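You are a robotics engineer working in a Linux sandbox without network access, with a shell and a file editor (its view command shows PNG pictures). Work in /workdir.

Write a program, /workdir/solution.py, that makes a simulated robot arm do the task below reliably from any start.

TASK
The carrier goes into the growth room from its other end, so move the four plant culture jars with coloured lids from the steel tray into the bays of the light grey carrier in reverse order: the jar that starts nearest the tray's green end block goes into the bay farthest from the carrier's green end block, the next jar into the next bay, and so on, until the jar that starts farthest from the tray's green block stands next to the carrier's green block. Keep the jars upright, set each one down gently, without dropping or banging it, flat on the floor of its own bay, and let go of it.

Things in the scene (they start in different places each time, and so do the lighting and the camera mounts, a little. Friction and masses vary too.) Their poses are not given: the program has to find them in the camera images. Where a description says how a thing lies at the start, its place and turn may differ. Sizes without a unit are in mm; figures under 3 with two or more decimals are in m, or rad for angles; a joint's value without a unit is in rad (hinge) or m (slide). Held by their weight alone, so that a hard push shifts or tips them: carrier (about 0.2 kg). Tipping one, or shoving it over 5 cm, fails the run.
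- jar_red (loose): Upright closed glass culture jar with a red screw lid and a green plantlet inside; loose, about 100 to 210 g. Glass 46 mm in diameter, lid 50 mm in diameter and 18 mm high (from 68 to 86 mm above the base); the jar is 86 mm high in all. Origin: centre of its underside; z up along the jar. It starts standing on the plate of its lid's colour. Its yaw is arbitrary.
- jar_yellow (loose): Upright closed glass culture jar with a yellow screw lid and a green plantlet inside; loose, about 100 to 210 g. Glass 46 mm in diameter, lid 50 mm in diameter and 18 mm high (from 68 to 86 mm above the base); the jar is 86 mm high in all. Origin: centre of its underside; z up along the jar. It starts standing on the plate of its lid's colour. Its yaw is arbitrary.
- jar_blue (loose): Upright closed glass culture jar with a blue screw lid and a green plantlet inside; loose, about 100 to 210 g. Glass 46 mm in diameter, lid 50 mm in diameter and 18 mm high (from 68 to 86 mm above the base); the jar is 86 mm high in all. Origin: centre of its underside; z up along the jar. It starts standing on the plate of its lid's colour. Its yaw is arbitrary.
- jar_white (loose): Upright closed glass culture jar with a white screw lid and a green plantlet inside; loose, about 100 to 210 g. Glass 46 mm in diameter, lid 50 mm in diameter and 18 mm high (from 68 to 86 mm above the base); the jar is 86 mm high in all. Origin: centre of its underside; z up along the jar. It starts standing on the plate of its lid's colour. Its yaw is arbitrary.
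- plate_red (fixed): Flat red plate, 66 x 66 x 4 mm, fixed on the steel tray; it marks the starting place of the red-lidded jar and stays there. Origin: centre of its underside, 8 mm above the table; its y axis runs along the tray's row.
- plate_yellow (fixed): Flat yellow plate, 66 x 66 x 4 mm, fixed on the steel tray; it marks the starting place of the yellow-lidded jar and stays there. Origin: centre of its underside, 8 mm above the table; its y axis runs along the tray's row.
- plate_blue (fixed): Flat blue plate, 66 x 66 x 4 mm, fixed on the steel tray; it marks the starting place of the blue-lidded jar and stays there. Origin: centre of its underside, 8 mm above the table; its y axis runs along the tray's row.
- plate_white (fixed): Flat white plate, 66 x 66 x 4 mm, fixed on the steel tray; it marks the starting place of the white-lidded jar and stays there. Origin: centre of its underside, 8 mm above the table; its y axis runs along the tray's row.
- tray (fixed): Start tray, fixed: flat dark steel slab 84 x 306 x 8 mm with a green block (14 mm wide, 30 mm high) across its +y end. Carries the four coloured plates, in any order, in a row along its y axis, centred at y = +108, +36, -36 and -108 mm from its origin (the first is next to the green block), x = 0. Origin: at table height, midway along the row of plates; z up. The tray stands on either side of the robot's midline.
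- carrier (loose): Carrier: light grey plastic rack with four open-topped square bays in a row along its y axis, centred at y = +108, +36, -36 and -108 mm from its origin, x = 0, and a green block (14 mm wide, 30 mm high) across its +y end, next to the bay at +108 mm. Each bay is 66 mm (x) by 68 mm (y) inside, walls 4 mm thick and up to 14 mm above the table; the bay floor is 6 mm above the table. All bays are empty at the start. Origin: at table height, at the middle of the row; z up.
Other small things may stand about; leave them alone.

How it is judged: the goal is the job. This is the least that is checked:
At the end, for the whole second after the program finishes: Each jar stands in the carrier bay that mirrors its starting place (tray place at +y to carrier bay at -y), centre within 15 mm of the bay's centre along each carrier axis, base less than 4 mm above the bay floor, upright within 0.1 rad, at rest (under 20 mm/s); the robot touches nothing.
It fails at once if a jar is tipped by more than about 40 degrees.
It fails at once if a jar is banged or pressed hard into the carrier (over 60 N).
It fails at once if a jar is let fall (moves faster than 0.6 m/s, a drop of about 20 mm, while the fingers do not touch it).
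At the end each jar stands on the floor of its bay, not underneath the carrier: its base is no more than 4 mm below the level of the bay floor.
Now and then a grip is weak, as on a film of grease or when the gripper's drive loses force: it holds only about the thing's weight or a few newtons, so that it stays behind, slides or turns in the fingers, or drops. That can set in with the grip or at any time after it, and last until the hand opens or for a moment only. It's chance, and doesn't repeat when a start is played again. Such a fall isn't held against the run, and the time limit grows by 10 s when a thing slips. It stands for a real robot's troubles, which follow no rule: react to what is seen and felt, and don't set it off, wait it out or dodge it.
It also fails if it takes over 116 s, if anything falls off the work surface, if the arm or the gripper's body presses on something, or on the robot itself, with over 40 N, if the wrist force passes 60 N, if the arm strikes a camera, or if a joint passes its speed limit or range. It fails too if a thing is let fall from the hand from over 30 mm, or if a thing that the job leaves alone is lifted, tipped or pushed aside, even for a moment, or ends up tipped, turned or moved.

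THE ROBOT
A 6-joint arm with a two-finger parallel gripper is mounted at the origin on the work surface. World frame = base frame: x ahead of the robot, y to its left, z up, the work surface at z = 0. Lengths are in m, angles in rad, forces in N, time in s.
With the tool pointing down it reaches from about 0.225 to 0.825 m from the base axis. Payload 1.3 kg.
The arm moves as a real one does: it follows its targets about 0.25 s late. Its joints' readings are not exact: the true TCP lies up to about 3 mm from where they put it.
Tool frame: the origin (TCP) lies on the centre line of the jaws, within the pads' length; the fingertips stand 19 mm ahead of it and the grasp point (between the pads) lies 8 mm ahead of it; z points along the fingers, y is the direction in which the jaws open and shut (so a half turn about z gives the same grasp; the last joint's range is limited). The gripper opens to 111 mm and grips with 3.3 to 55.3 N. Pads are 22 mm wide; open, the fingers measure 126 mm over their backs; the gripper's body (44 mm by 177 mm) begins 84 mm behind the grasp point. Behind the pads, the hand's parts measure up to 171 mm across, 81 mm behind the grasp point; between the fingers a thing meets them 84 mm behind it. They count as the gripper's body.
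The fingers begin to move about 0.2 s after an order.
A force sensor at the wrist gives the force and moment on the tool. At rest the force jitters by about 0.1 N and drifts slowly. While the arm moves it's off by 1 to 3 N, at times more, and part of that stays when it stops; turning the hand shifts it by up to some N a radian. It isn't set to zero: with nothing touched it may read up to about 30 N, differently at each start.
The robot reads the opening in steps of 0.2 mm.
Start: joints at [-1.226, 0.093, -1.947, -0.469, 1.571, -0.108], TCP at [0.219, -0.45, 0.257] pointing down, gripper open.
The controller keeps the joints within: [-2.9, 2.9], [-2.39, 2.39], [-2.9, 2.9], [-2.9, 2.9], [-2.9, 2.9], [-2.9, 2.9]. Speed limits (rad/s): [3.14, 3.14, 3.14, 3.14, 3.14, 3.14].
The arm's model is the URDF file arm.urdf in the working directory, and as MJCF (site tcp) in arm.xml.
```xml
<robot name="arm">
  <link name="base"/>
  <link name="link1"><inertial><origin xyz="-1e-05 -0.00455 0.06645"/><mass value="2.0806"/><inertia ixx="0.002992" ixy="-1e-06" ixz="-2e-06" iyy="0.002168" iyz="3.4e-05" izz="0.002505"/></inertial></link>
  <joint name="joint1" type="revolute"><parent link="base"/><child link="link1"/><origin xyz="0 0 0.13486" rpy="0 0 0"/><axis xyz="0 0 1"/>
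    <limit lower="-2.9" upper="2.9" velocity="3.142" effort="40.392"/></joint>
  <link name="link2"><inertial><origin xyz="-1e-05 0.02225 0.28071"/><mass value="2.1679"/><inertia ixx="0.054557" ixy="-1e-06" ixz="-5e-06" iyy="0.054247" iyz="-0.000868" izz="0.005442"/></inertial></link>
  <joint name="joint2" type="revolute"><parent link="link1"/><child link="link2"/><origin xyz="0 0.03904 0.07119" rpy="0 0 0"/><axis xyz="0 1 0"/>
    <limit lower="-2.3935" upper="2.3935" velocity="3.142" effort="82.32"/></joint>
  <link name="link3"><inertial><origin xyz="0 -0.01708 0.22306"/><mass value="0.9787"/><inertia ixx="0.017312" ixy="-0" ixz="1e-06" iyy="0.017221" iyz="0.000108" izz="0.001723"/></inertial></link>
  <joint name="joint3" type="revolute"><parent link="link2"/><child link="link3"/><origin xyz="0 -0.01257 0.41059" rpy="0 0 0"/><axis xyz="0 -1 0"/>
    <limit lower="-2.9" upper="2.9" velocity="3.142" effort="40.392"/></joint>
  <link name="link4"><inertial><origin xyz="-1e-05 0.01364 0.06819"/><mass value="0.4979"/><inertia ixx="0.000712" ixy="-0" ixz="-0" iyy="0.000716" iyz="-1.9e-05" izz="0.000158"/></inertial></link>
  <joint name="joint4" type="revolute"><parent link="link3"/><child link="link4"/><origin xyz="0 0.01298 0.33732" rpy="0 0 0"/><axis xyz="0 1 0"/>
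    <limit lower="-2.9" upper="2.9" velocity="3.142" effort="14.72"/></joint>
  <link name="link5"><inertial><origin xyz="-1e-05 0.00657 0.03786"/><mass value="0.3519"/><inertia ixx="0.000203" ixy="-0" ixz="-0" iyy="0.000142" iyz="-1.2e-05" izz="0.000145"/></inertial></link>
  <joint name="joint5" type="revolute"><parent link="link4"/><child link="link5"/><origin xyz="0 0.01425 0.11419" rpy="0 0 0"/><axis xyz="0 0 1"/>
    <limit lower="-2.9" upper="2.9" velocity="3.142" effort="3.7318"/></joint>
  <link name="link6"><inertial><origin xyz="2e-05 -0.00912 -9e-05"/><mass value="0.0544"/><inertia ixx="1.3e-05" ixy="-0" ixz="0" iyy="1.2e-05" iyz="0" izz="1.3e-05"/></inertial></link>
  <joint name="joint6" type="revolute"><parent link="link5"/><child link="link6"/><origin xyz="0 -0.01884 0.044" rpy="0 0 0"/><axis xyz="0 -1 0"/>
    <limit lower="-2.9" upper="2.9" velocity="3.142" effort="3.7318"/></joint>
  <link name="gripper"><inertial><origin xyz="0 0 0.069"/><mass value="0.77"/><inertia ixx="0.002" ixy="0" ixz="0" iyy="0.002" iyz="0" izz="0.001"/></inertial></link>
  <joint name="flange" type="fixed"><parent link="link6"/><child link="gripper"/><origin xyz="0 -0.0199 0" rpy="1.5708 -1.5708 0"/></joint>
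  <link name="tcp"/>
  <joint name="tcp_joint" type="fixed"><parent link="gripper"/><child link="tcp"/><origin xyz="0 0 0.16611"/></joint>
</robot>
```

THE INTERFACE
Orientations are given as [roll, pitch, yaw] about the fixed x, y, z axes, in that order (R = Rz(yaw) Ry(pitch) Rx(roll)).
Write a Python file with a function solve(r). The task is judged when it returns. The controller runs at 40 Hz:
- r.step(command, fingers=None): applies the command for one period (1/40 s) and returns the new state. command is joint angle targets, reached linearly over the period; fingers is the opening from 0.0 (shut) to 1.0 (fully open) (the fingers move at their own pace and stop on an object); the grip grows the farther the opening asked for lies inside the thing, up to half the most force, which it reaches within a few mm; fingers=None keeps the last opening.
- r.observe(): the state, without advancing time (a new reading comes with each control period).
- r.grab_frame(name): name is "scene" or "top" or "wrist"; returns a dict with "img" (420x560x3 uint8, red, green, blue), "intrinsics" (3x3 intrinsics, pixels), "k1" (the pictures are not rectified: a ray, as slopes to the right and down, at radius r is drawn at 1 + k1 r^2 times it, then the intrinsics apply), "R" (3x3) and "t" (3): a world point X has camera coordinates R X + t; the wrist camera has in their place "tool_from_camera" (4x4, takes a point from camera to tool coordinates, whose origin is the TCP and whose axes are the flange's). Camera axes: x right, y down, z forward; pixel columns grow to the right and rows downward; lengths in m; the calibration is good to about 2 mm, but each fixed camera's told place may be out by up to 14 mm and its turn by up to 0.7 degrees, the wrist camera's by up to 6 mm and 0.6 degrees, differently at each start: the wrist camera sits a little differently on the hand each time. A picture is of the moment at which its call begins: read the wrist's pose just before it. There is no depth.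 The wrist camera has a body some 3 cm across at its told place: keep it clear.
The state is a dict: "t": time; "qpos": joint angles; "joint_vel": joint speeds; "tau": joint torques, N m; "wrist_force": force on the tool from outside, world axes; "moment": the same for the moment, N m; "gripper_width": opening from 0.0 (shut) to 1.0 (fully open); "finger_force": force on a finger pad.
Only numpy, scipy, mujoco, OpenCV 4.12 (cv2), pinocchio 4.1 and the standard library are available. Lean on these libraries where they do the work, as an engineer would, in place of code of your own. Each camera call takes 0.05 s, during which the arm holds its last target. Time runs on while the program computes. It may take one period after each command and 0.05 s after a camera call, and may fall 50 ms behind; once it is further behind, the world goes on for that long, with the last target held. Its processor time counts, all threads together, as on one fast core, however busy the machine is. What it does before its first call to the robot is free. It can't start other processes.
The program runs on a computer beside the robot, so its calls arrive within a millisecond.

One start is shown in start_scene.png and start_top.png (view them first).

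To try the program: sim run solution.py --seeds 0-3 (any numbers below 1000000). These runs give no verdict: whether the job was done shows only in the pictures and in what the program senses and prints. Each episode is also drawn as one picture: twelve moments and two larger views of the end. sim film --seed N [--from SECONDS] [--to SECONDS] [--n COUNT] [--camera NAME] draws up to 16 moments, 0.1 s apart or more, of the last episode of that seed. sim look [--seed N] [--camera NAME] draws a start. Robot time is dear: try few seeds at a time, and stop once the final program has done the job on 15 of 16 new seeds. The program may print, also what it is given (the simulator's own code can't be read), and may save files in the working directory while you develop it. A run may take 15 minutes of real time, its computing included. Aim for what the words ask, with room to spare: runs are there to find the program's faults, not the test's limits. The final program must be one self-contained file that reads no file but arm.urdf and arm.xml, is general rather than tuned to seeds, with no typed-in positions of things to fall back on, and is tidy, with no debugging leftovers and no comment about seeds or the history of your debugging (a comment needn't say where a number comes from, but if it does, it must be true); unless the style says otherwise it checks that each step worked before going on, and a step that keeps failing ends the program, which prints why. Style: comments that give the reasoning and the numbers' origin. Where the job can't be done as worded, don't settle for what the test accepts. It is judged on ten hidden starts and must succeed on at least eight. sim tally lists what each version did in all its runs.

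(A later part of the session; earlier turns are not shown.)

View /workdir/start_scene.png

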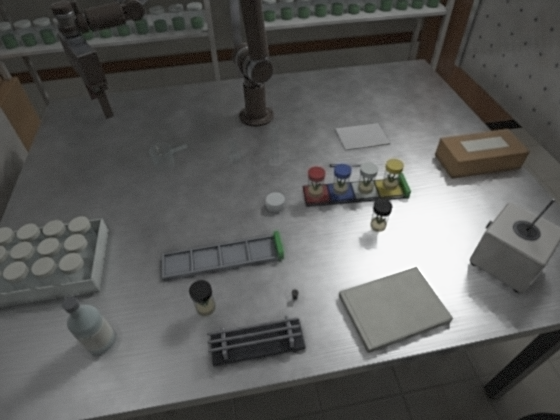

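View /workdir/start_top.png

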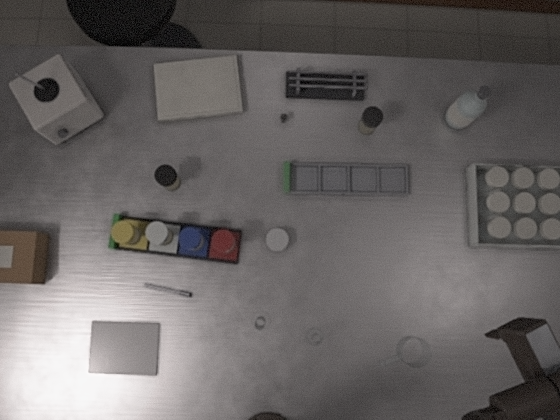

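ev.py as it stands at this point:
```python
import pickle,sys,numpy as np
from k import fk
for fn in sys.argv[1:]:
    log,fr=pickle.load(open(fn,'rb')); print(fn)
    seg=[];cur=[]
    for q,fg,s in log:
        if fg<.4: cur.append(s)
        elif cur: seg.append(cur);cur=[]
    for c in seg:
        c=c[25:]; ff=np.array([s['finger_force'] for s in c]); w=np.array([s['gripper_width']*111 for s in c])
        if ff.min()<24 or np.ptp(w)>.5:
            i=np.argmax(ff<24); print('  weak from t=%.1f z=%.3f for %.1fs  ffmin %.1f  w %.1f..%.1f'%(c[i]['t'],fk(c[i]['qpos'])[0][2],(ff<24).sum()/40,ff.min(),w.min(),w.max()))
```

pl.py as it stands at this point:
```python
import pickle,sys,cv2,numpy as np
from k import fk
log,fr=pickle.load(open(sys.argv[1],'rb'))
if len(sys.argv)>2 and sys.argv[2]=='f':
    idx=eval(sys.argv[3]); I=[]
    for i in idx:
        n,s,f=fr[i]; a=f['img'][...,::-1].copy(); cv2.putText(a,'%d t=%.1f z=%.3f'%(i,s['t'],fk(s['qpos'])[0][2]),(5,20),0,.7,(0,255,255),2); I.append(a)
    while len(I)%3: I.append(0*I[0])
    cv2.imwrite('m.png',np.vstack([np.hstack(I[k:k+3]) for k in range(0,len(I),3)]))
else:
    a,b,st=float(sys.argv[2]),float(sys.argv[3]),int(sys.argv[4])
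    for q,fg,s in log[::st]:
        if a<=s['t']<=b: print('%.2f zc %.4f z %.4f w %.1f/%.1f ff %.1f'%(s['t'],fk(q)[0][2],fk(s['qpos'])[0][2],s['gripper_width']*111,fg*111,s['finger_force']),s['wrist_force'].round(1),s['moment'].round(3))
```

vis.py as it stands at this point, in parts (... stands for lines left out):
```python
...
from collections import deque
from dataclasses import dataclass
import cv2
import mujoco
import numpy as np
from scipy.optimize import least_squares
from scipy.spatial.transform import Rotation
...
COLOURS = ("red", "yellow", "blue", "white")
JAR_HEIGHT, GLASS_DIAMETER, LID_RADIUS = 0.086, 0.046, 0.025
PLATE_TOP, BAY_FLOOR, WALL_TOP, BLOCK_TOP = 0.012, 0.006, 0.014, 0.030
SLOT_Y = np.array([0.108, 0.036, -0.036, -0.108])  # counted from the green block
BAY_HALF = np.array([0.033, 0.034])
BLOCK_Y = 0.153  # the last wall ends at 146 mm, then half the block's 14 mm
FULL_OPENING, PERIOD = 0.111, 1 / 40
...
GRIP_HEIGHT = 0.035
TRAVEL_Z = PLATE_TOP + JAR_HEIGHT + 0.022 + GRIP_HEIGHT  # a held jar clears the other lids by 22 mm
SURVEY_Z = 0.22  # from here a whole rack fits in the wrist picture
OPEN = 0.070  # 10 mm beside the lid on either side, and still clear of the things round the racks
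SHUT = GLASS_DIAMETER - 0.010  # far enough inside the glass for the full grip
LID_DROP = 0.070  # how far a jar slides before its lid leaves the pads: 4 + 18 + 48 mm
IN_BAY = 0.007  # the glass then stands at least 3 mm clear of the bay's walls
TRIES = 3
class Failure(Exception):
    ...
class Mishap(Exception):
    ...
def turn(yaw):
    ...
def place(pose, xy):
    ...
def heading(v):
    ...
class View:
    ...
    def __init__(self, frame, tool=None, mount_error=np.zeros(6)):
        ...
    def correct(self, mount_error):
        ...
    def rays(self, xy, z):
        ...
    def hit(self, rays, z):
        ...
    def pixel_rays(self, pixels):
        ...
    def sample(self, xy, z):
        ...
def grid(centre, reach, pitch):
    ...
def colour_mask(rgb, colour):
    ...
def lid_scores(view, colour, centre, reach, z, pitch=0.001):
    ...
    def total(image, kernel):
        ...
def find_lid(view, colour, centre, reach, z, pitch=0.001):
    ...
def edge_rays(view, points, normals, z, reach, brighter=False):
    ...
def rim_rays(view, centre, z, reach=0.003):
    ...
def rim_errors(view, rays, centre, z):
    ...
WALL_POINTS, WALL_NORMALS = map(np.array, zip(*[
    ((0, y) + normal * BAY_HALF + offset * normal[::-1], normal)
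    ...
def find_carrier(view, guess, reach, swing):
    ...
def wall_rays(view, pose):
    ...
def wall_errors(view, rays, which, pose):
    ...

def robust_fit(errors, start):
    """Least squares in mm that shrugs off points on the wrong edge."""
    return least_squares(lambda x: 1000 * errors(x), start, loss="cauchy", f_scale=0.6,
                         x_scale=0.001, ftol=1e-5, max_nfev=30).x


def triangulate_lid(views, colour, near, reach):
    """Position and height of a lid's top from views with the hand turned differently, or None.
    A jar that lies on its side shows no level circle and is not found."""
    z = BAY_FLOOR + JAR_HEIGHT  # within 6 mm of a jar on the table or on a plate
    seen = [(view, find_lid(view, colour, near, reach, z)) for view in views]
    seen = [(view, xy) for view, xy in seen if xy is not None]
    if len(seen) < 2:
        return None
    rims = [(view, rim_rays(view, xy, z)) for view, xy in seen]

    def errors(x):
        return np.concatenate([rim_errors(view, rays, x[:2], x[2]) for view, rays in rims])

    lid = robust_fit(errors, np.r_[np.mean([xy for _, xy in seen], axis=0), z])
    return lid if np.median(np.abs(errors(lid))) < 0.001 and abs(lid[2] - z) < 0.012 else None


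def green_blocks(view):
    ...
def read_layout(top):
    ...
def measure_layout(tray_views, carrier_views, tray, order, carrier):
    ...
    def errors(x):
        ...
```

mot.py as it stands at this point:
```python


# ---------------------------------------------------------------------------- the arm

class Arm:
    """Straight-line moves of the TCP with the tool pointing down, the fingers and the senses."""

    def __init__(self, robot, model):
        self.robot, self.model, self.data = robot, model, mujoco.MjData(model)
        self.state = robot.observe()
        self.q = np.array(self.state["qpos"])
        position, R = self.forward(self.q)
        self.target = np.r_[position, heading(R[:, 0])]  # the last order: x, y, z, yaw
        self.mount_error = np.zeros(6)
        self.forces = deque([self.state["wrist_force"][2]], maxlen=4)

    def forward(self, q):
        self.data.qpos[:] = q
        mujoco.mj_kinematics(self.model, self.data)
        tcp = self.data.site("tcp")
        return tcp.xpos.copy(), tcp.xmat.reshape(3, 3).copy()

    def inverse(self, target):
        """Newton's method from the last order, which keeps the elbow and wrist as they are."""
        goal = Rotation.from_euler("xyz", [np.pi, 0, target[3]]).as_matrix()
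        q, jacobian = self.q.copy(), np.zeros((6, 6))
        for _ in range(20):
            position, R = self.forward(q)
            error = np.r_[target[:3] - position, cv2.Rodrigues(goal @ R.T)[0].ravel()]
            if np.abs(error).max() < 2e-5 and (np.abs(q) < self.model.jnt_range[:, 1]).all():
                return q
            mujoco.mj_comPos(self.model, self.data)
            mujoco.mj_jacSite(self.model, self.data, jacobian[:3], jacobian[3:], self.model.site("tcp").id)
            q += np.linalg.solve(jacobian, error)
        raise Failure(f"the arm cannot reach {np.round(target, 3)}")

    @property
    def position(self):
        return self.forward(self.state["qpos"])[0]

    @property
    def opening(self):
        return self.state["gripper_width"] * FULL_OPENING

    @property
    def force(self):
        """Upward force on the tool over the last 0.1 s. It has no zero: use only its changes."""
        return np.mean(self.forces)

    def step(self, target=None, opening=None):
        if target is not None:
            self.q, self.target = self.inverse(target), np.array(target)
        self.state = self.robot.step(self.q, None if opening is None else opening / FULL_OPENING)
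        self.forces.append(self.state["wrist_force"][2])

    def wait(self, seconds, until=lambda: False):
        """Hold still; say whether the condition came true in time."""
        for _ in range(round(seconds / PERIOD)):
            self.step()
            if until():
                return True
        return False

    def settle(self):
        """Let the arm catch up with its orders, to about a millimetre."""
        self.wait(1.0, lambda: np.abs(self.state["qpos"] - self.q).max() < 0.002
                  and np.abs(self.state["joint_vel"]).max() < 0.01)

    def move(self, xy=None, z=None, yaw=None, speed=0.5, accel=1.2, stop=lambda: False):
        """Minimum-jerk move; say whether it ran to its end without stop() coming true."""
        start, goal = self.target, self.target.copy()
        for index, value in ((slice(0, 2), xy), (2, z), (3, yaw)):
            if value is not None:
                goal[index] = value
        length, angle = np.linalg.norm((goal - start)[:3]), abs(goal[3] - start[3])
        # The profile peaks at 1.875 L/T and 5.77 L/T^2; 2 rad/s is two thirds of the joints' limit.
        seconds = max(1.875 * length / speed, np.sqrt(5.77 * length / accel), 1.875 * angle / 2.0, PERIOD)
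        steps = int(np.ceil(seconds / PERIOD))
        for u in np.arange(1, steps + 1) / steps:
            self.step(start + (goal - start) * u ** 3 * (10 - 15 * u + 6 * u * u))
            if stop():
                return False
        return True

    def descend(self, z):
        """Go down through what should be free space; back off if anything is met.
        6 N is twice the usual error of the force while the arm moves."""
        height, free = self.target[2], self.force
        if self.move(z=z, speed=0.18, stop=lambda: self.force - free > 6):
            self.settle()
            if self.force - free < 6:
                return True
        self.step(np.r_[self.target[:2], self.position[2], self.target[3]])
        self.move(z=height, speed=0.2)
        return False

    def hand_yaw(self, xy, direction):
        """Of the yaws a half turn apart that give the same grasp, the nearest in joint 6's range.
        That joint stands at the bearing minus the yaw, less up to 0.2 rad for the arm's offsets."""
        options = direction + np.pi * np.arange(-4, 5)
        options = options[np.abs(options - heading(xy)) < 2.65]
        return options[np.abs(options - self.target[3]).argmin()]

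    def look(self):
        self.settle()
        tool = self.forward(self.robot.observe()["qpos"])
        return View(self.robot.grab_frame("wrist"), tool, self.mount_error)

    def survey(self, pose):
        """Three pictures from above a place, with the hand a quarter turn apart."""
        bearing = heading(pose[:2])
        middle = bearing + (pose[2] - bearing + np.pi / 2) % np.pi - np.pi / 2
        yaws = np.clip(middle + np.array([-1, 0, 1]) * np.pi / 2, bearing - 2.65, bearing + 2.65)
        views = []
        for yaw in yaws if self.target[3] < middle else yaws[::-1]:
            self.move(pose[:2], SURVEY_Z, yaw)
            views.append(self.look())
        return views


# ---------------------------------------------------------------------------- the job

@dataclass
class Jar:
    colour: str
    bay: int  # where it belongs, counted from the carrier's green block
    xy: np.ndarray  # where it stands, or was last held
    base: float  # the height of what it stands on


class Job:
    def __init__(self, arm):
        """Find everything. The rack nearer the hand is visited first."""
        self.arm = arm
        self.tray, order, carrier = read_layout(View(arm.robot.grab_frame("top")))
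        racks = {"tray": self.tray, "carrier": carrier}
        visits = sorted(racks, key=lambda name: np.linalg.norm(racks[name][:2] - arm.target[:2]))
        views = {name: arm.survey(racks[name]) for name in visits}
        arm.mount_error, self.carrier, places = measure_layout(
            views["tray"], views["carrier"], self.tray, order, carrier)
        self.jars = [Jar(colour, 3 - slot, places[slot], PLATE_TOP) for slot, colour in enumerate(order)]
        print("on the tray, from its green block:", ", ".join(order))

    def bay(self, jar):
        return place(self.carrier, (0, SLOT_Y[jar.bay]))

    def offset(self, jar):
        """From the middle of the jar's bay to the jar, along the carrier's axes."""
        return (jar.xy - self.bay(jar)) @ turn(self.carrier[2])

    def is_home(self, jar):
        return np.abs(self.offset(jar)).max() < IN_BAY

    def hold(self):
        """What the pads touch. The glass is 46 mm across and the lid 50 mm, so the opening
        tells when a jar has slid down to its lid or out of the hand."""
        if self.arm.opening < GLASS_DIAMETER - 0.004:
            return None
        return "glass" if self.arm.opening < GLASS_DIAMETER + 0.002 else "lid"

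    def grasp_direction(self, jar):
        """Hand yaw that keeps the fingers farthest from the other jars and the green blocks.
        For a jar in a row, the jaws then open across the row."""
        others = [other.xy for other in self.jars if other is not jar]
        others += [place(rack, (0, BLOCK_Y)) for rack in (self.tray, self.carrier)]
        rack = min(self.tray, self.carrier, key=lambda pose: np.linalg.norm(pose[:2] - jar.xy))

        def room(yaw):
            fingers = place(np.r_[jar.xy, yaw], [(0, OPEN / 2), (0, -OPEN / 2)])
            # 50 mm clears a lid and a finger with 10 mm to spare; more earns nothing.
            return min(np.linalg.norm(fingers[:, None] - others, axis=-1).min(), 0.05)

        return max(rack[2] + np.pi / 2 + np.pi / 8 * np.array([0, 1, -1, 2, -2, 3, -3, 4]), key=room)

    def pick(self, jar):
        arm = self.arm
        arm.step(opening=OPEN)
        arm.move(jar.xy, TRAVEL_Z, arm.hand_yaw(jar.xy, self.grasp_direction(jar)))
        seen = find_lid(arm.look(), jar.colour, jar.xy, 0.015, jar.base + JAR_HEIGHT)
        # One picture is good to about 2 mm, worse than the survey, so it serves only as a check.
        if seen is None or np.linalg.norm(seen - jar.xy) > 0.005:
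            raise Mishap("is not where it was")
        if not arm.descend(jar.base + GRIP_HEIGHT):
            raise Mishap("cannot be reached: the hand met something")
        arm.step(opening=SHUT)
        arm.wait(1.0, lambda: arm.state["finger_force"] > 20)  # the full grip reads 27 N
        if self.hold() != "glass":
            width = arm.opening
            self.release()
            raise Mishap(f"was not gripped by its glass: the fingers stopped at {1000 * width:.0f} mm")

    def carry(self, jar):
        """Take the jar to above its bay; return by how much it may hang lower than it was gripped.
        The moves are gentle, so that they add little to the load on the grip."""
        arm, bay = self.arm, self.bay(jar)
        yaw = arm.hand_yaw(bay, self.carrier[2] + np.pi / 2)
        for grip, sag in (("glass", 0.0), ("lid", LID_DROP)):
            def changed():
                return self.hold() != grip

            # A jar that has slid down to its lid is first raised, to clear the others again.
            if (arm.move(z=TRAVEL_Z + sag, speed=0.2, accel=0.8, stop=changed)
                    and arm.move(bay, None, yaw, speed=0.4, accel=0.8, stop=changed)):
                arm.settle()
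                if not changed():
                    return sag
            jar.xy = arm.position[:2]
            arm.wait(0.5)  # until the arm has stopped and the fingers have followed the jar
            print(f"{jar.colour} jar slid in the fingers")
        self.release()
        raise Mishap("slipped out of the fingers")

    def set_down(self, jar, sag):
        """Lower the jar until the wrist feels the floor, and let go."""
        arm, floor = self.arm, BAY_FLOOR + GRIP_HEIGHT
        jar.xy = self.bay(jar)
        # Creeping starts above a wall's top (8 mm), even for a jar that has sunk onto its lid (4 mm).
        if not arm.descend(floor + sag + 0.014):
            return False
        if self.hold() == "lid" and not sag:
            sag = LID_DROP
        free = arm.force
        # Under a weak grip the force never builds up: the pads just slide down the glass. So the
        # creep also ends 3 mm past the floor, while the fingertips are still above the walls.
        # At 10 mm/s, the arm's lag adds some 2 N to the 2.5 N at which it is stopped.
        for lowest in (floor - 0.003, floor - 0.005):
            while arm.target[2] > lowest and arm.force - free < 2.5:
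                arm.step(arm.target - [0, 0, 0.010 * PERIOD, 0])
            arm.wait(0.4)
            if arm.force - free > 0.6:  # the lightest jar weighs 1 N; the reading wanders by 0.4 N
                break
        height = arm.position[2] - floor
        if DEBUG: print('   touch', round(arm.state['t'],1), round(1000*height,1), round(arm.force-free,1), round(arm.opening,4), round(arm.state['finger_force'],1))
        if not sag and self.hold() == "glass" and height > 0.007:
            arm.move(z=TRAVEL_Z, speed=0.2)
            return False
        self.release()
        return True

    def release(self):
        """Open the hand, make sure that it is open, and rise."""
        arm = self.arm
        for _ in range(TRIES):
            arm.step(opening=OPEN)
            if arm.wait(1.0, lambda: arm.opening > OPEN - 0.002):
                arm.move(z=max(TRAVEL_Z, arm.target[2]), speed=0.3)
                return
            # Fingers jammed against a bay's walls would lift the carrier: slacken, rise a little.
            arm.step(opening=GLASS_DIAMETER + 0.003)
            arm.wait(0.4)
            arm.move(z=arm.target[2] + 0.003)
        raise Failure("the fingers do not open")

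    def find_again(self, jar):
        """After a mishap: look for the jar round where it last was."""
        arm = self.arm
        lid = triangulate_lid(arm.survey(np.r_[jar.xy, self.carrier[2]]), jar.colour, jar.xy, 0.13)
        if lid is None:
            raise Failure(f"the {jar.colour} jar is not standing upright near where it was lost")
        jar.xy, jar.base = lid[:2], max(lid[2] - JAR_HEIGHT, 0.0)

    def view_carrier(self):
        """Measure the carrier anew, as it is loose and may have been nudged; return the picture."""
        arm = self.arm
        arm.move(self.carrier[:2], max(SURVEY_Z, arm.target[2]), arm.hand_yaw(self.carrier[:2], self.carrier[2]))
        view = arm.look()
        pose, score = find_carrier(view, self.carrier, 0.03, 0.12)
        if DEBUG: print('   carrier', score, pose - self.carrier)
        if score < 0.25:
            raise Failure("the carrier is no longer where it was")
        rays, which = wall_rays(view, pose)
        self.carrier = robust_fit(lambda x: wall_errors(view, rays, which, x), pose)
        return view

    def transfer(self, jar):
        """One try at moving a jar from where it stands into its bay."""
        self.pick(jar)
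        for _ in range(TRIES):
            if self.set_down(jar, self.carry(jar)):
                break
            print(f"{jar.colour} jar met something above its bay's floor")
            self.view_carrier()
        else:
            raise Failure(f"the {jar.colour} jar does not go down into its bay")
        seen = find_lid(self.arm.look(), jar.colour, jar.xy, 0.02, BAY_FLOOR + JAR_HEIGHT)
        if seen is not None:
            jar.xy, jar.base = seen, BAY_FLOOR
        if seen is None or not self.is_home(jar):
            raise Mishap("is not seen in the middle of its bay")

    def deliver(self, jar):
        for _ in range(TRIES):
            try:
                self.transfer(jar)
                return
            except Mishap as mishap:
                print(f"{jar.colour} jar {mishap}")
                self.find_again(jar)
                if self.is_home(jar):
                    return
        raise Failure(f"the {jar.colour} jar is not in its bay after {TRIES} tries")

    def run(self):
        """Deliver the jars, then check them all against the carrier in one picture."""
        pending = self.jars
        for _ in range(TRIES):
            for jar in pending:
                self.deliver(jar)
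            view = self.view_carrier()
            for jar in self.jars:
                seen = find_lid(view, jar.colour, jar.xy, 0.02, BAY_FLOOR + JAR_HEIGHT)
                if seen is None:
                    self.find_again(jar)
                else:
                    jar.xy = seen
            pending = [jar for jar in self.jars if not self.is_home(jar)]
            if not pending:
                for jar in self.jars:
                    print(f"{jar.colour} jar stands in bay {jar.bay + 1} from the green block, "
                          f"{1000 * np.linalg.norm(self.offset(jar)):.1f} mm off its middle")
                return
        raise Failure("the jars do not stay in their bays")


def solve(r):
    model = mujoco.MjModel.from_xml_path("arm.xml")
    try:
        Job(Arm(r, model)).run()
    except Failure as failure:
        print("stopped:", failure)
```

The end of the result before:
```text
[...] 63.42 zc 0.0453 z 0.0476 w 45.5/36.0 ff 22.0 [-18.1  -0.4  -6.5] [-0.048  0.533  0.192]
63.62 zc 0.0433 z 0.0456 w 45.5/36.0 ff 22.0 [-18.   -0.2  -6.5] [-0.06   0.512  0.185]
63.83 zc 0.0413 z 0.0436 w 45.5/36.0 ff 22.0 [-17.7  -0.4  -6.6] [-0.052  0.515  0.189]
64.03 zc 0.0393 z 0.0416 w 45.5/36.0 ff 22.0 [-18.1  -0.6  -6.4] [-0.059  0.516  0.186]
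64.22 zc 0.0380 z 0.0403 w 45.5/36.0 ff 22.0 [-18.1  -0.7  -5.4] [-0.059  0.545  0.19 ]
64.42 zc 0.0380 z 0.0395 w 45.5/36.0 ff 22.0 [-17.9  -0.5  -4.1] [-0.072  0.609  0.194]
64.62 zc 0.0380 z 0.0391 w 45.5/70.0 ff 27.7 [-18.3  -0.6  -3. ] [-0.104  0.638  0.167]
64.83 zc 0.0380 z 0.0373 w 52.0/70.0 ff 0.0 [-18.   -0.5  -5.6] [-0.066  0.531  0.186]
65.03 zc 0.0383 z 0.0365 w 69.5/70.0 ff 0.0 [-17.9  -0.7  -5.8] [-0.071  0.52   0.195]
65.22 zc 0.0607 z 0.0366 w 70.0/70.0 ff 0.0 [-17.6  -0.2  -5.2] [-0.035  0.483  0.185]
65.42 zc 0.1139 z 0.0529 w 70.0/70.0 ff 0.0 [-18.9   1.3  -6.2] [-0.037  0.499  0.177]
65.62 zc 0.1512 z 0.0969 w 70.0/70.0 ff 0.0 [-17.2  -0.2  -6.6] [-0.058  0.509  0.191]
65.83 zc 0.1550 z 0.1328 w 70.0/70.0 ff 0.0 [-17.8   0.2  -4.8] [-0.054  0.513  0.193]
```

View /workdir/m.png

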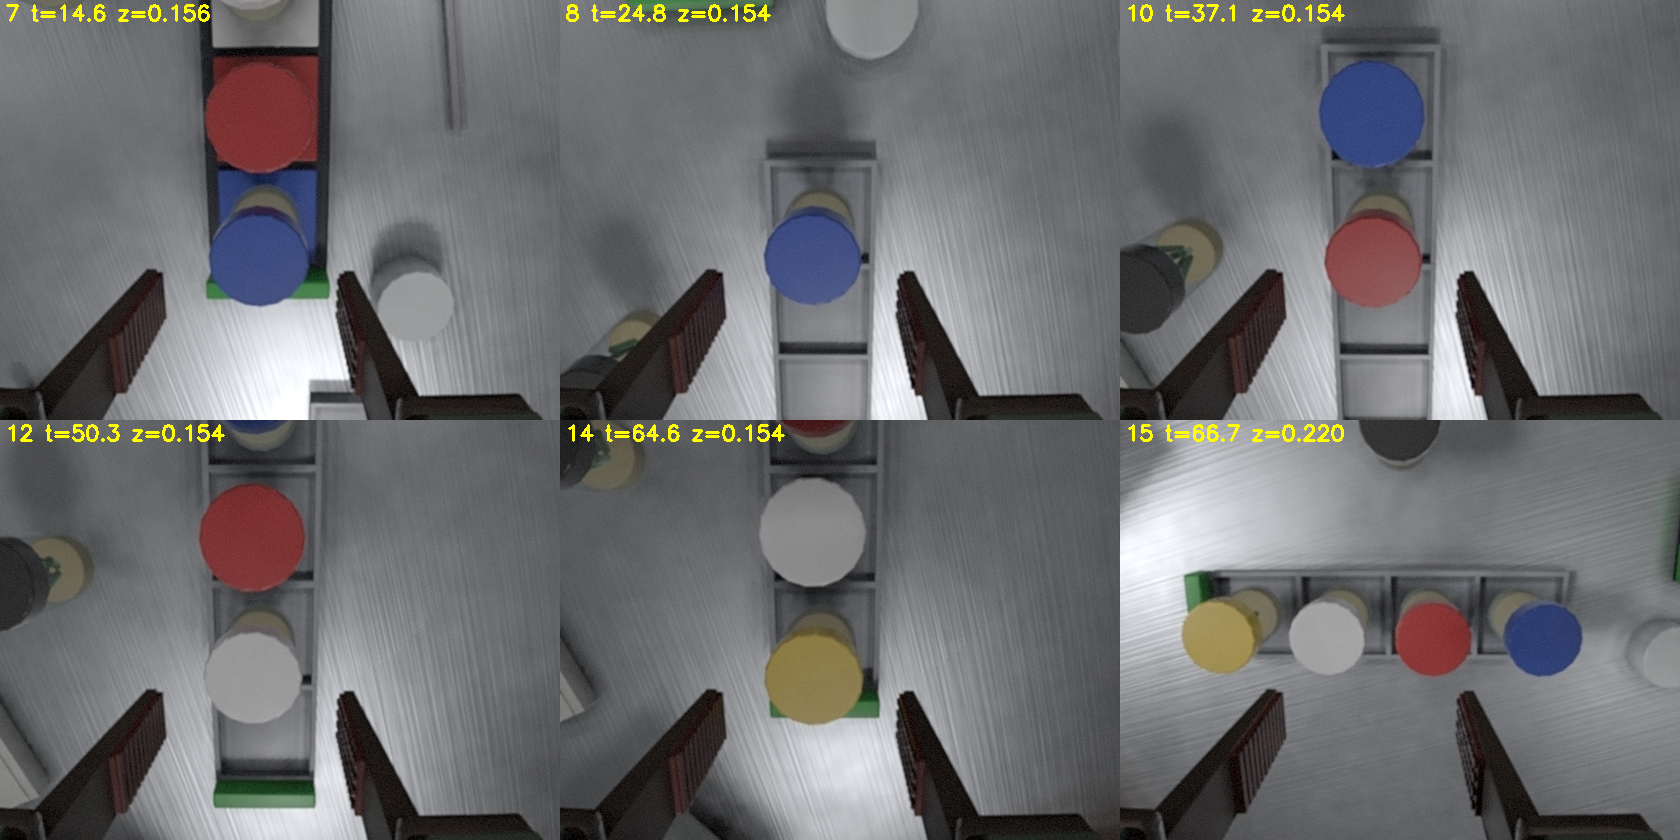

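```bash
cd /workdir; python3 - <<'E'
s=open('vis.py').read()
def rep(a,b):
    global s
    assert a in s,a
    s=s.replace(a,b)
def between(a,b,new):
    global s
    i=s.index(a); j=s.index(b,i); s=s[:i]+new+s[j:]
rep("def triangulate_lid(",'''def measure_lid(view, colour, near, base):
    """Position of a jar that stands at a known height within 20 mm of a place, or None."""
    z = base + JAR_HEIGHT
    xy = find_lid(view, colour, near, 0.02, z)
    if xy is None:
        return None
    rays = rim_rays(view, xy, z)
    return robust_fit(lambda x: rim_errors(view, rays, x, z), xy) if len(rays) > 10 else xy


def triangulate_lid(''')
open('vis.py','w').write(s)
s=open('mot.py').read()
rep("find_lid(arm.look(), jar.colour, jar.xy, 0.015, jar.base + JAR_HEIGHT)","measure_lid(arm.look(), jar.colour, jar.xy, jar.base)")
rep("find_lid(self.arm.look(), jar.colour, jar.xy, 0.02, BAY_FLOOR + JAR_HEIGHT)","measure_lid(self.arm.look(), jar.colour, jar.xy, BAY_FLOOR)")
rep("find_lid(view, jar.colour, jar.xy, 0.02, BAY_FLOOR + JAR_HEIGHT)","measure_lid(view, jar.colour, jar.xy, BAY_FLOOR)")
between("    def descend(","    def hand_yaw",'''    def stay(self):
        """Take back the part of a descent that the lagging arm has not yet made."""
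        self.step(np.r_[self.target[:2], self.position[2], self.target[3]])

    def descend(self, z, stop=lambda: False):
        """Go down through what should be free space; go back up if anything is met or stop()
        comes true. 6 N is twice the usual error of the force while the arm moves."""
        height, free = self.target[2], self.force

        def halt():
            return self.force - free > 6 or stop()

        if self.move(z=z, speed=0.18, stop=halt):
            self.settle()
            if not halt():
                return True
        self.stay()
        self.move(z=height, speed=0.2)
        return False

''')
rep('''        arm.wait(1.0, lambda: arm.state["finger_force"] > 20)  # the full grip reads 27 N
''','''        arm.wait(1.0, lambda: arm.state["finger_force"] > 3)  # the gripper's least force
        arm.wait(0.1)  # the fingers centre the jar and the grip builds up
''')
between("    def set_down(","    def release(",'''    def lower(self, jar, leeway):
        """Carry the jar to its bay and lower it until the wrist feels it stand. If that is more
        than leeway above the expected height, take it up again and return False."""
        arm, floor = self.arm, BAY_FLOOR + GRIP_HEIGHT
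        sag = self.carry(jar)
        grip, jar.xy = self.hold(), self.bay(jar)
        # Creeping starts above a wall's top (8 mm), even for a jar that has sunk onto its lid (4 mm).
        if not arm.descend(floor + sag + 0.014, stop=lambda: self.hold() != grip):
            return False
        free = arm.force
        # Under a weak grip the force never builds up: the pads just slide down the glass. So the
        # creep also ends 3 mm past the floor, while the fingertips are still above the walls, and
        # goes 2 mm farther only if the hand has not been relieved of the jar's weight by then.
        for lowest in (floor - 0.003, floor - 0.005):
            while arm.target[2] > lowest and arm.force - free < 2.0:
                arm.step(arm.target - [0, 0, 0.010 * PERIOD, 0])
            if arm.wait(0.4, lambda: arm.force - free > 2.0) or arm.force - free > 0.6:
                break  # the lightest jar weighs 1 N; the reading wanders by 0.4 N at this speed
        arm.stay()
        if DEBUG: print('   touch', round(arm.state['t'],1), round(1000*(arm.position[2]-floor),1), round(arm.force-free,1), round(arm.opening,4), round(arm.state['finger_force'],1))
        if arm.position[2] > floor + sag + leeway:
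            arm.move(z=TRAVEL_Z + sag, speed=0.2, accel=0.8)
            return False
        return True

''')
between("        for _ in range(TRIES):\n            if self.set_down","        seen = measure_lid(self.arm.look()",'''        # A stop 8 mm early may be a wall's top, and one nearly as early a jar sunk in the fingers.
        # Once the carrier has been measured anew, the wall is ruled out.
        if not self.lower(jar, leeway=0.006):
            print(f"{jar.colour} jar did not reach its bay's floor; measuring the carrier again")
            self.view_carrier()
            if not self.lower(jar, leeway=0.012):
                raise Failure(f"the {jar.colour} jar does not go down into its bay")
        self.release()
''')
open('mot.py','w').write(s)
E
cat > inj.py <<'E'

# fault injection: jar 0 loosened onto its lid, jar 1 left behind, jar 2 aimed at a wall, jar 3 let go over the table
_carry = Job.carry; _done = set()
def _inj(self, jar):
    k = self.jars.index(jar) if False else 3 - jar.bay; arm = self.arm
    if k in _done: return _carry(self, jar)
    _done.add(k)
    if k == 0:
        arm.move(z=.075); arm.settle(); arm.step(opening=.0475); arm.wait(.6); arm.look()
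        sag = _carry(self, jar); arm.look(); arm.step(opening=SHUT); arm.wait(.4); return sag
    if k == 1:
        arm.step(opening=.056); arm.wait(.4); arm.move(z=.12); arm.step(opening=SHUT)
    if k == 2:
        self.carrier = self.carrier + [.016, 0, 0]
    if k == 3:
        arm.move(z=TRAVEL_Z); arm.move(jar.xy + [-.09, 0]); arm.move(z=.043); arm.settle()
        arm.step(opening=.056); arm.wait(.5); arm.move(z=TRAVEL_Z); arm.move(arm.target[:2] + [0.01, .05]); arm.step(opening=SHUT); arm.wait(.5)
    return _carry(self, jar)
Job.carry = _inj
E
cat vis.py mot.py inj.py rec.py > devinj.py; sim run devinj.py --seeds 6
```

```text
seed 6: ran (95.17 s, 0.45 s of it while the program computed)
  peaks (forces smoothed over 0.04 s; joint_speed as a share of its limit): {'wrist_N': 3.62, 'joint_speed': 0.66}
  printed:
       lid red 0.4
       lid blue 0.48
       misfit 0.0002921515510280262 [0.0005 0.0008 0.0016] 671
    on the tray, from its green block: red, yellow, white, blue
       touch 24.8 -1.6 2.3 0.0457 12.6
    yellow jar slid in the fingers
       touch 38.9 66.0 3.1 0.0488 27.6
       touch 50.9 8.1 2.9 0.0455 26.8
    white jar did not reach its bay's floor; measuring the carrier again
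       carrier 0.72920245 [-0.0161 -0.0003  0.    ]
       touch 60.0 0.2 2.6 0.0455 26.8
    blue jar slid in the fingers
    blue jar slid in the fingers
    blue jar slipped out of the fingers
       touch 89.9 0.4 2.7 0.0455 26.7
       carrier 0.63489395 [0. 0. 0.]
    red jar stands in bay 4 from the green block, 3.6 mm off its middle
    yellow jar stands in bay 3 from the green block, 3.4 mm off its middle
    white jar stands in bay 2 from the green block, 1.9 mm off its middle
    blue jar stands in bay 1 from the green block, 2.0 mm off its middle
    data/r_1799224662228.pkl
seed 6 drawn, picture: /workdir/pics/film_10_6.png
1 run
```

```bash
cd /workdir; F=data/r_1799224662228.pkl; python3 ev.py $F; python3 pl.py $F 15 26 10;  python3 pl.py $F 29.5 41 10; python3 pl.py $F f '[8,9,10,12,14,15,-3,-2,-1]'
```

View /workdir/m.png

```text
data/r_1799224662228.pkl
  weak from t=16.9 z=0.047 for 0.8s  ffmin 14.3  w 45.7..45.7
  weak from t=22.0 z=0.123 for 2.8s  ffmin 12.6  w 45.7..45.7
15.00 zc 0.1358 z 0.1520 w 70.0/70.0 ff 0.0 [-7.7 19.5  3. ] [ 0.631  0.277 -0.35 ]
15.25 zc 0.0943 z 0.1302 w 70.0/70.0 ff 0.0 [-7.1 20.3  2.4] [ 0.657  0.296 -0.371]
15.50 zc 0.0576 z 0.0917 w 70.0/70.0 ff 0.0 [-7.4 19.2  2.3] [ 0.641  0.275 -0.349]
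15.75 zc 0.0470 z 0.0597 w 70.0/70.0 ff 0.0 [-7.1 19.6  1.9] [ 0.653  0.27  -0.371]
16.00 zc 0.0470 z 0.0493 w 70.0/70.0 ff 0.0 [-7.3 19.5  2.3] [ 0.645  0.277 -0.373]
16.25 zc 0.0470 z 0.0475 w 70.0/36.0 ff 0.0 [-7.5 19.6  2.5] [ 0.641  0.283 -0.358]
16.50 zc 0.0470 z 0.0471 w 63.6/36.0 ff 0.0 [-7.5 19.7  2.4] [ 0.634  0.284 -0.383]
16.75 zc 0.0471 z 0.0470 w 45.5/36.0 ff 27.3 [-7.2 19.5  2.3] [ 0.642  0.283 -0.374]
17.00 zc 0.0716 z 0.0464 w 45.7/36.0 ff 14.4 [-7.8 19.2 -0. ] [ 0.626  0.27  -0.37 ]
17.25 zc 0.0750 z 0.0652 w 45.7/36.0 ff 14.3 [-7.6 19.9  1.5] [ 0.618  0.262 -0.369]
17.50 zc 0.0750 z 0.0731 w 45.7/36.0 ff 14.3 [-6.8 20.1  1.1] [ 0.645  0.274 -0.387]
17.75 zc 0.0750 z 0.0746 w 45.7/47.5 ff 14.3 [-7.2 19.8  0.8] [ 0.649  0.273 -0.375]
18.00 zc 0.0750 z 0.0749 w 47.5/47.5 ff 0.5 [-7.5 19.8  0.8] [ 0.63   0.282 -0.384]
18.25 zc 0.0750 z 0.0749 w 47.5/47.5 ff 0.4 [-7.5 19.7  0.8] [ 0.63   0.283 -0.367]
18.55 zc 0.0840 z 0.0752 w 47.5/47.5 ff 0.5 [-7.3 19.9  0.6] [ 0.642  0.284 -0.377]
18.80 zc 0.1269 z 0.0906 w 47.5/47.5 ff 0.5 [-7.5 20.3  1.8] [ 0.645  0.291 -0.369]
19.05 zc 0.1544 z 0.1284 w 47.5/47.5 ff 0.5 [-7.6 21.2  1.2] [ 0.643  0.27  -0.364]
19.30 zc 0.1550 z 0.1502 w 47.5/47.5 ff 0.5 [-7.3 20.1  1.3] [ 0.645  0.285 -0.379]
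19.55 zc 0.1550 z 0.1539 w 47.5/47.5 ff 0.5 [-7.2 18.7  1.3] [ 0.589  0.284 -0.361]
19.80 zc 0.1550 z 0.1575 w 47.5/47.5 ff 0.5 [-6.1 19.   0.5] [ 0.617  0.296 -0.347]
20.05 zc 0.1550 z 0.1606 w 47.5/47.5 ff 0.5 [-6.6 21.1  1.9] [ 0.673  0.266 -0.347]
20.30 zc 0.1550 z 0.1608 w 47.5/47.5 ff 0.6 [-7.2 21.7  0.9] [ 0.866  0.296 -0.311]
20.55 zc 0.1550 z 0.1577 w 47.5/47.5 ff 0.7 [-7.4 19.5  1.6] [ 0.633  0.289 -0.317]
20.80 zc 0.1550 z 0.1555 w 47.5/47.5 ff 0.7 [-7.3 19.6  1.1] [ 0.645  0.267 -0.339]
21.10 zc 0.1550 z 0.1550 w 47.5/36.0 ff 0.7 [-7.2 19.4  1.1] [ 0.637  0.267 -0.319]
21.35 zc 0.1550 z 0.1550 w 45.7/36.0 ff 26.0 [-7.3 19.6  1.1] [ 0.637  0.28  -0.326]
21.60 zc 0.1434 z 0.1540 w 45.7/36.0 ff 26.0 [-7.2 19.   1.3] [ 0.634  0.279 -0.323]
21.85 zc 0.1050 z 0.1402 w 45.7/36.0 ff 26.0 [-7.  20.2  2.5] [ 0.649  0.278 -0.323]
22.10 zc 0.0666 z 0.1031 w 45.7/36.0 ff 12.6 [-7.6 19.7  0.8] [ 0.657  0.286 -0.325]
22.35 zc 0.0550 z 0.0699 w 45.7/36.0 ff 12.6 [-8.4 19.6  0.7] [ 0.646  0.277 -0.342]
22.60 zc 0.0550 z 0.0579 w 45.7/36.0 ff 12.6 [-7.3 19.8  0.7] [ 0.635  0.276 -0.328]
22.85 zc 0.0550 z 0.0557 w 45.7/36.0 ff 12.6 [-7.3 19.9  0.9] [ 0.661  0.282 -0.341]
23.10 zc 0.0525 z 0.0546 w 45.7/36.0 ff 12.6 [-7.4 19.7  1.2] [ 0.642  0.28  -0.34 ]
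23.35 zc 0.0500 z 0.0523 w 45.7/36.0 ff 12.6 [-7.6 19.5  1.2] [ 0.647  0.287 -0.313]
23.60 zc 0.0475 z 0.0499 w 45.7/36.0 ff 12.6 [-7.3 19.5  1.5] [ 0.65   0.283 -0.333]
23.85 zc 0.0450 z 0.0474 w 45.7/36.0 ff 12.6 [-7.4 19.8  1.2] [ 0.628  0.268 -0.325]
24.10 zc 0.0425 z 0.0449 w 45.7/36.0 ff 12.6 [-6.9 19.5  1. ] [ 0.634  0.274 -0.324]
24.35 zc 0.0400 z 0.0424 w 45.7/36.0 ff 12.6 [-7.  19.6  1.1] [ 0.631  0.247 -0.334]
24.60 zc 0.0380 z 0.0403 w 45.7/36.0 ff 12.6 [-7.1 19.5  1.9] [ 0.622  0.282 -0.322]
24.85 zc 0.0396 z 0.0393 w 45.7/70.0 ff 12.6 [-7.3 19.4  2.7] [ 0.643  0.317 -0.318]
25.10 zc 0.0396 z 0.0388 w 59.1/70.0 ff 0.0 [-7.1 19.9  2.6] [ 0.651  0.291 -0.339]
25.35 zc 0.0462 z 0.0384 w 69.9/70.0 ff 0.0 [-7.3 19.7  2.8] [ 0.661  0.262 -0.334]
25.60 zc 0.1045 z 0.0497 w 70.0/70.0 ff 0.0 [-7.7 18.7  1.4] [ 0.634  0.284 -0.351]
25.85 zc 0.1528 z 0.1027 w 70.0/70.0 ff 0.0 [-6.1 19.2  2.5] [ 0.624  0.252 -0.329]
29.70 zc 0.0470 z 0.0501 w 70.0/70.0 ff 0.0 [-7.4 19.6  2. ] [ 0.632  0.269 -0.366]
29.95 zc 0.0470 z 0.0477 w 70.0/70.0 ff 0.0 [-7.4 19.9  2.5] [ 0.648  0.301 -0.361]
30.20 zc 0.0470 z 0.0472 w 68.8/36.0 ff 0.0 [-7.5 20.   2.5] [ 0.657  0.291 -0.379]
30.45 zc 0.0470 z 0.0471 w 45.5/36.0 ff 26.7 [-7.6 19.9  2.9] [ 0.648  0.332 -0.375]
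30.70 zc 0.0470 z 0.0471 w 46.8/56.0 ff 0.5 [-7.3 20.2  2.5] [ 0.63   0.243 -0.374]
30.95 zc 0.0474 z 0.0471 w 56.0/56.0 ff 0.0 [-7.5 19.8  2.6] [ 0.636  0.288 -0.37 ]
31.20 zc 0.0835 z 0.0468 w 56.0/56.0 ff 0.0 [-7.6 20.   0.9] [ 0.668  0.328 -0.368]
31.45 zc 0.1196 z 0.0814 w 56.0/56.0 ff 0.0 [-7.4 20.1  2.7] [ 0.619  0.284 -0.371]
31.70 zc 0.1200 z 0.1090 w 56.0/36.0 ff 0.0 [-7.9 20.2  2.1] [ 0.625  0.277 -0.377]
31.95 zc 0.1200 z 0.1165 w 48.8/36.0 ff 27.6 [-8.1 19.9  0.7] [ 0.639  0.282 -0.37 ]
32.20 zc 0.1228 z 0.1192 w 48.8/36.0 ff 27.6 [-7.7 19.9  1. ] [ 0.647  0.282 -0.371]
32.45 zc 0.1534 z 0.1268 w 48.8/36.0 ff 27.6 [-7.4 20.3  1. ] [ 0.646  0.268 -0.392]
32.70 zc 0.2003 z 0.1586 w 48.8/36.0 ff 27.6 [-6.8 19.9 -0.2] [ 0.638  0.28  -0.37 ]
32.95 zc 0.2241 z 0.1999 w 48.8/36.0 ff 27.6 [-6.6 20.5  0.8] [ 0.636  0.284 -0.378]
33.20 zc 0.2250 z 0.2203 w 48.8/36.0 ff 27.6 [-7.8 20.2  1.2] [ 0.644  0.28  -0.375]
33.45 zc 0.2250 z 0.2241 w 48.8/36.0 ff 27.6 [-7.4 18.7  0.8] [ 0.593  0.313 -0.378]
33.70 zc 0.2250 z 0.2282 w 48.8/36.0 ff 27.6 [-7.9 19.3  1.3] [ 0.611  0.305 -0.361]
33.95 zc 0.2250 z 0.2279 w 48.8/36.0 ff 27.6 [-6.4 19.1  1.6] [ 0.616  0.251 -0.351]
34.20 zc 0.2250 z 0.2298 w 48.8/36.0 ff 27.6 [-8.1 17.9  0.8] [ 0.655  0.287 -0.335]
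34.45 zc 0.2250 z 0.2302 w 48.8/36.0 ff 27.6 [-6.3 21.2  0.9] [ 0.673  0.26  -0.343]
34.70 zc 0.2250 z 0.2300 w 48.8/36.0 ff 27.6 [-6.8 21.7  1.1] [ 0.752  0.284 -0.338]
34.95 zc 0.2250 z 0.2264 w 48.8/36.0 ff 27.6 [-7.4 20.   0.5] [ 0.652  0.272 -0.328]
35.20 zc 0.2250 z 0.2252 w 48.8/36.0 ff 27.6 [-7.4 19.7  0.8] [ 0.647  0.278 -0.327]
35.45 zc 0.2159 z 0.2244 w 48.8/36.0 ff 27.6 [-7.1 19.9  0.8] [ 0.64   0.266 -0.321]
35.70 zc 0.1795 z 0.2138 w 48.8/36.0 ff 27.6 [-7.4 19.9  0.8] [ 0.662  0.281 -0.329]
35.95 zc 0.1395 z 0.1771 w 48.8/36.0 ff 27.6 [-7.4 19.4  0.2] [ 0.644  0.29  -0.317]
36.20 zc 0.1251 z 0.1423 w 48.8/36.0 ff 27.6 [-6.9 19.8  1. ] [ 0.645  0.275 -0.326]
36.45 zc 0.1250 z 0.1284 w 48.8/36.0 ff 27.6 [-7.4 19.7  0.7] [ 0.662  0.271 -0.328]
36.70 zc 0.1250 z 0.1258 w 48.8/36.0 ff 27.6 [-6.9 19.5  0.7] [ 0.642  0.268 -0.34 ]
36.95 zc 0.1228 z 0.1248 w 48.8/36.0 ff 27.6 [-7.1 20.   0.8] [ 0.652  0.272 -0.336]
37.20 zc 0.1203 z 0.1226 w 48.8/36.0 ff 27.6 [-7.1 19.6  0.6] [ 0.639  0.25  -0.315]
37.45 zc 0.1178 z 0.1201 w 48.8/36.0 ff 27.6 [-7.1 19.4  0.6] [ 0.631  0.264 -0.321]
37.70 zc 0.1153 z 0.1176 w 48.8/36.0 ff 27.6 [-7.3 19.5  0.9] [ 0.638  0.269 -0.322]
37.95 zc 0.1128 z 0.1151 w 48.8/36.0 ff 27.6 [-7.5 19.7  0.9] [ 0.641  0.269 -0.324]
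38.20 zc 0.1103 z 0.1126 w 48.8/36.0 ff 27.6 [-7.3 19.7  0.7] [ 0.638  0.263 -0.336]
38.45 zc 0.1078 z 0.1101 w 48.8/36.0 ff 27.6 [-7.4 19.6  1. ] [ 0.644  0.302 -0.326]
38.70 zc 0.1053 z 0.1076 w 48.8/36.0 ff 27.6 [-7.1 19.6  1. ] [ 0.651  0.274 -0.351]
38.95 zc 0.1070 z 0.1070 w 48.8/70.0 ff 27.6 [-8.  19.7  5.1] [ 0.628  0.579 -0.323]
39.20 zc 0.1070 z 0.1059 w 55.3/70.0 ff 0.0 [-7.6 19.5  2.1] [ 0.638  0.283 -0.332]
39.45 zc 0.1120 z 0.1053 w 69.9/70.0 ff 0.0 [-7.6 19.8  2.4] [ 0.652  0.279 -0.313]
39.70 zc 0.1500 z 0.1120 w 70.0/70.0 ff 0.0 [-8.  19.4  0.2] [ 0.636  0.29  -0.322]
39.95 zc 0.1550 z 0.1430 w 70.0/70.0 ff 0.0 [-6.9 19.5  1.8] [ 0.637  0.265 -0.324]
40.20 zc 0.1550 z 0.1524 w 70.0/70.0 ff 0.0 [-7.6 19.7  2.8] [ 0.66   0.275 -0.334]
40.50 zc 0.1550 z 0.1545 w 70.0/70.0 ff 0.0 [-7.5 19.7  2.3] [ 0.657  0.291 -0.33 ]
40.75 zc 0.1550 z 0.1562 w 70.0/70.0 ff 0.0 [-7.9 20.7  1.7] [ 0.724  0.284 -0.336]
41.00 zc 0.1550 z 0.1564 w 70.0/70.0 ff 0.0 [-5.8 20.6  2.9] [ 0.689  0.265 -0.332]
Traceback (most recent call last):
  File "/workdir/ev.py", line 11, in <module>
    if ff.min()<24 or np.ptp(w)>.5:
       ~~~~~~^^
ValueError: zero-size array to reduction operation minimum which has no identity
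```

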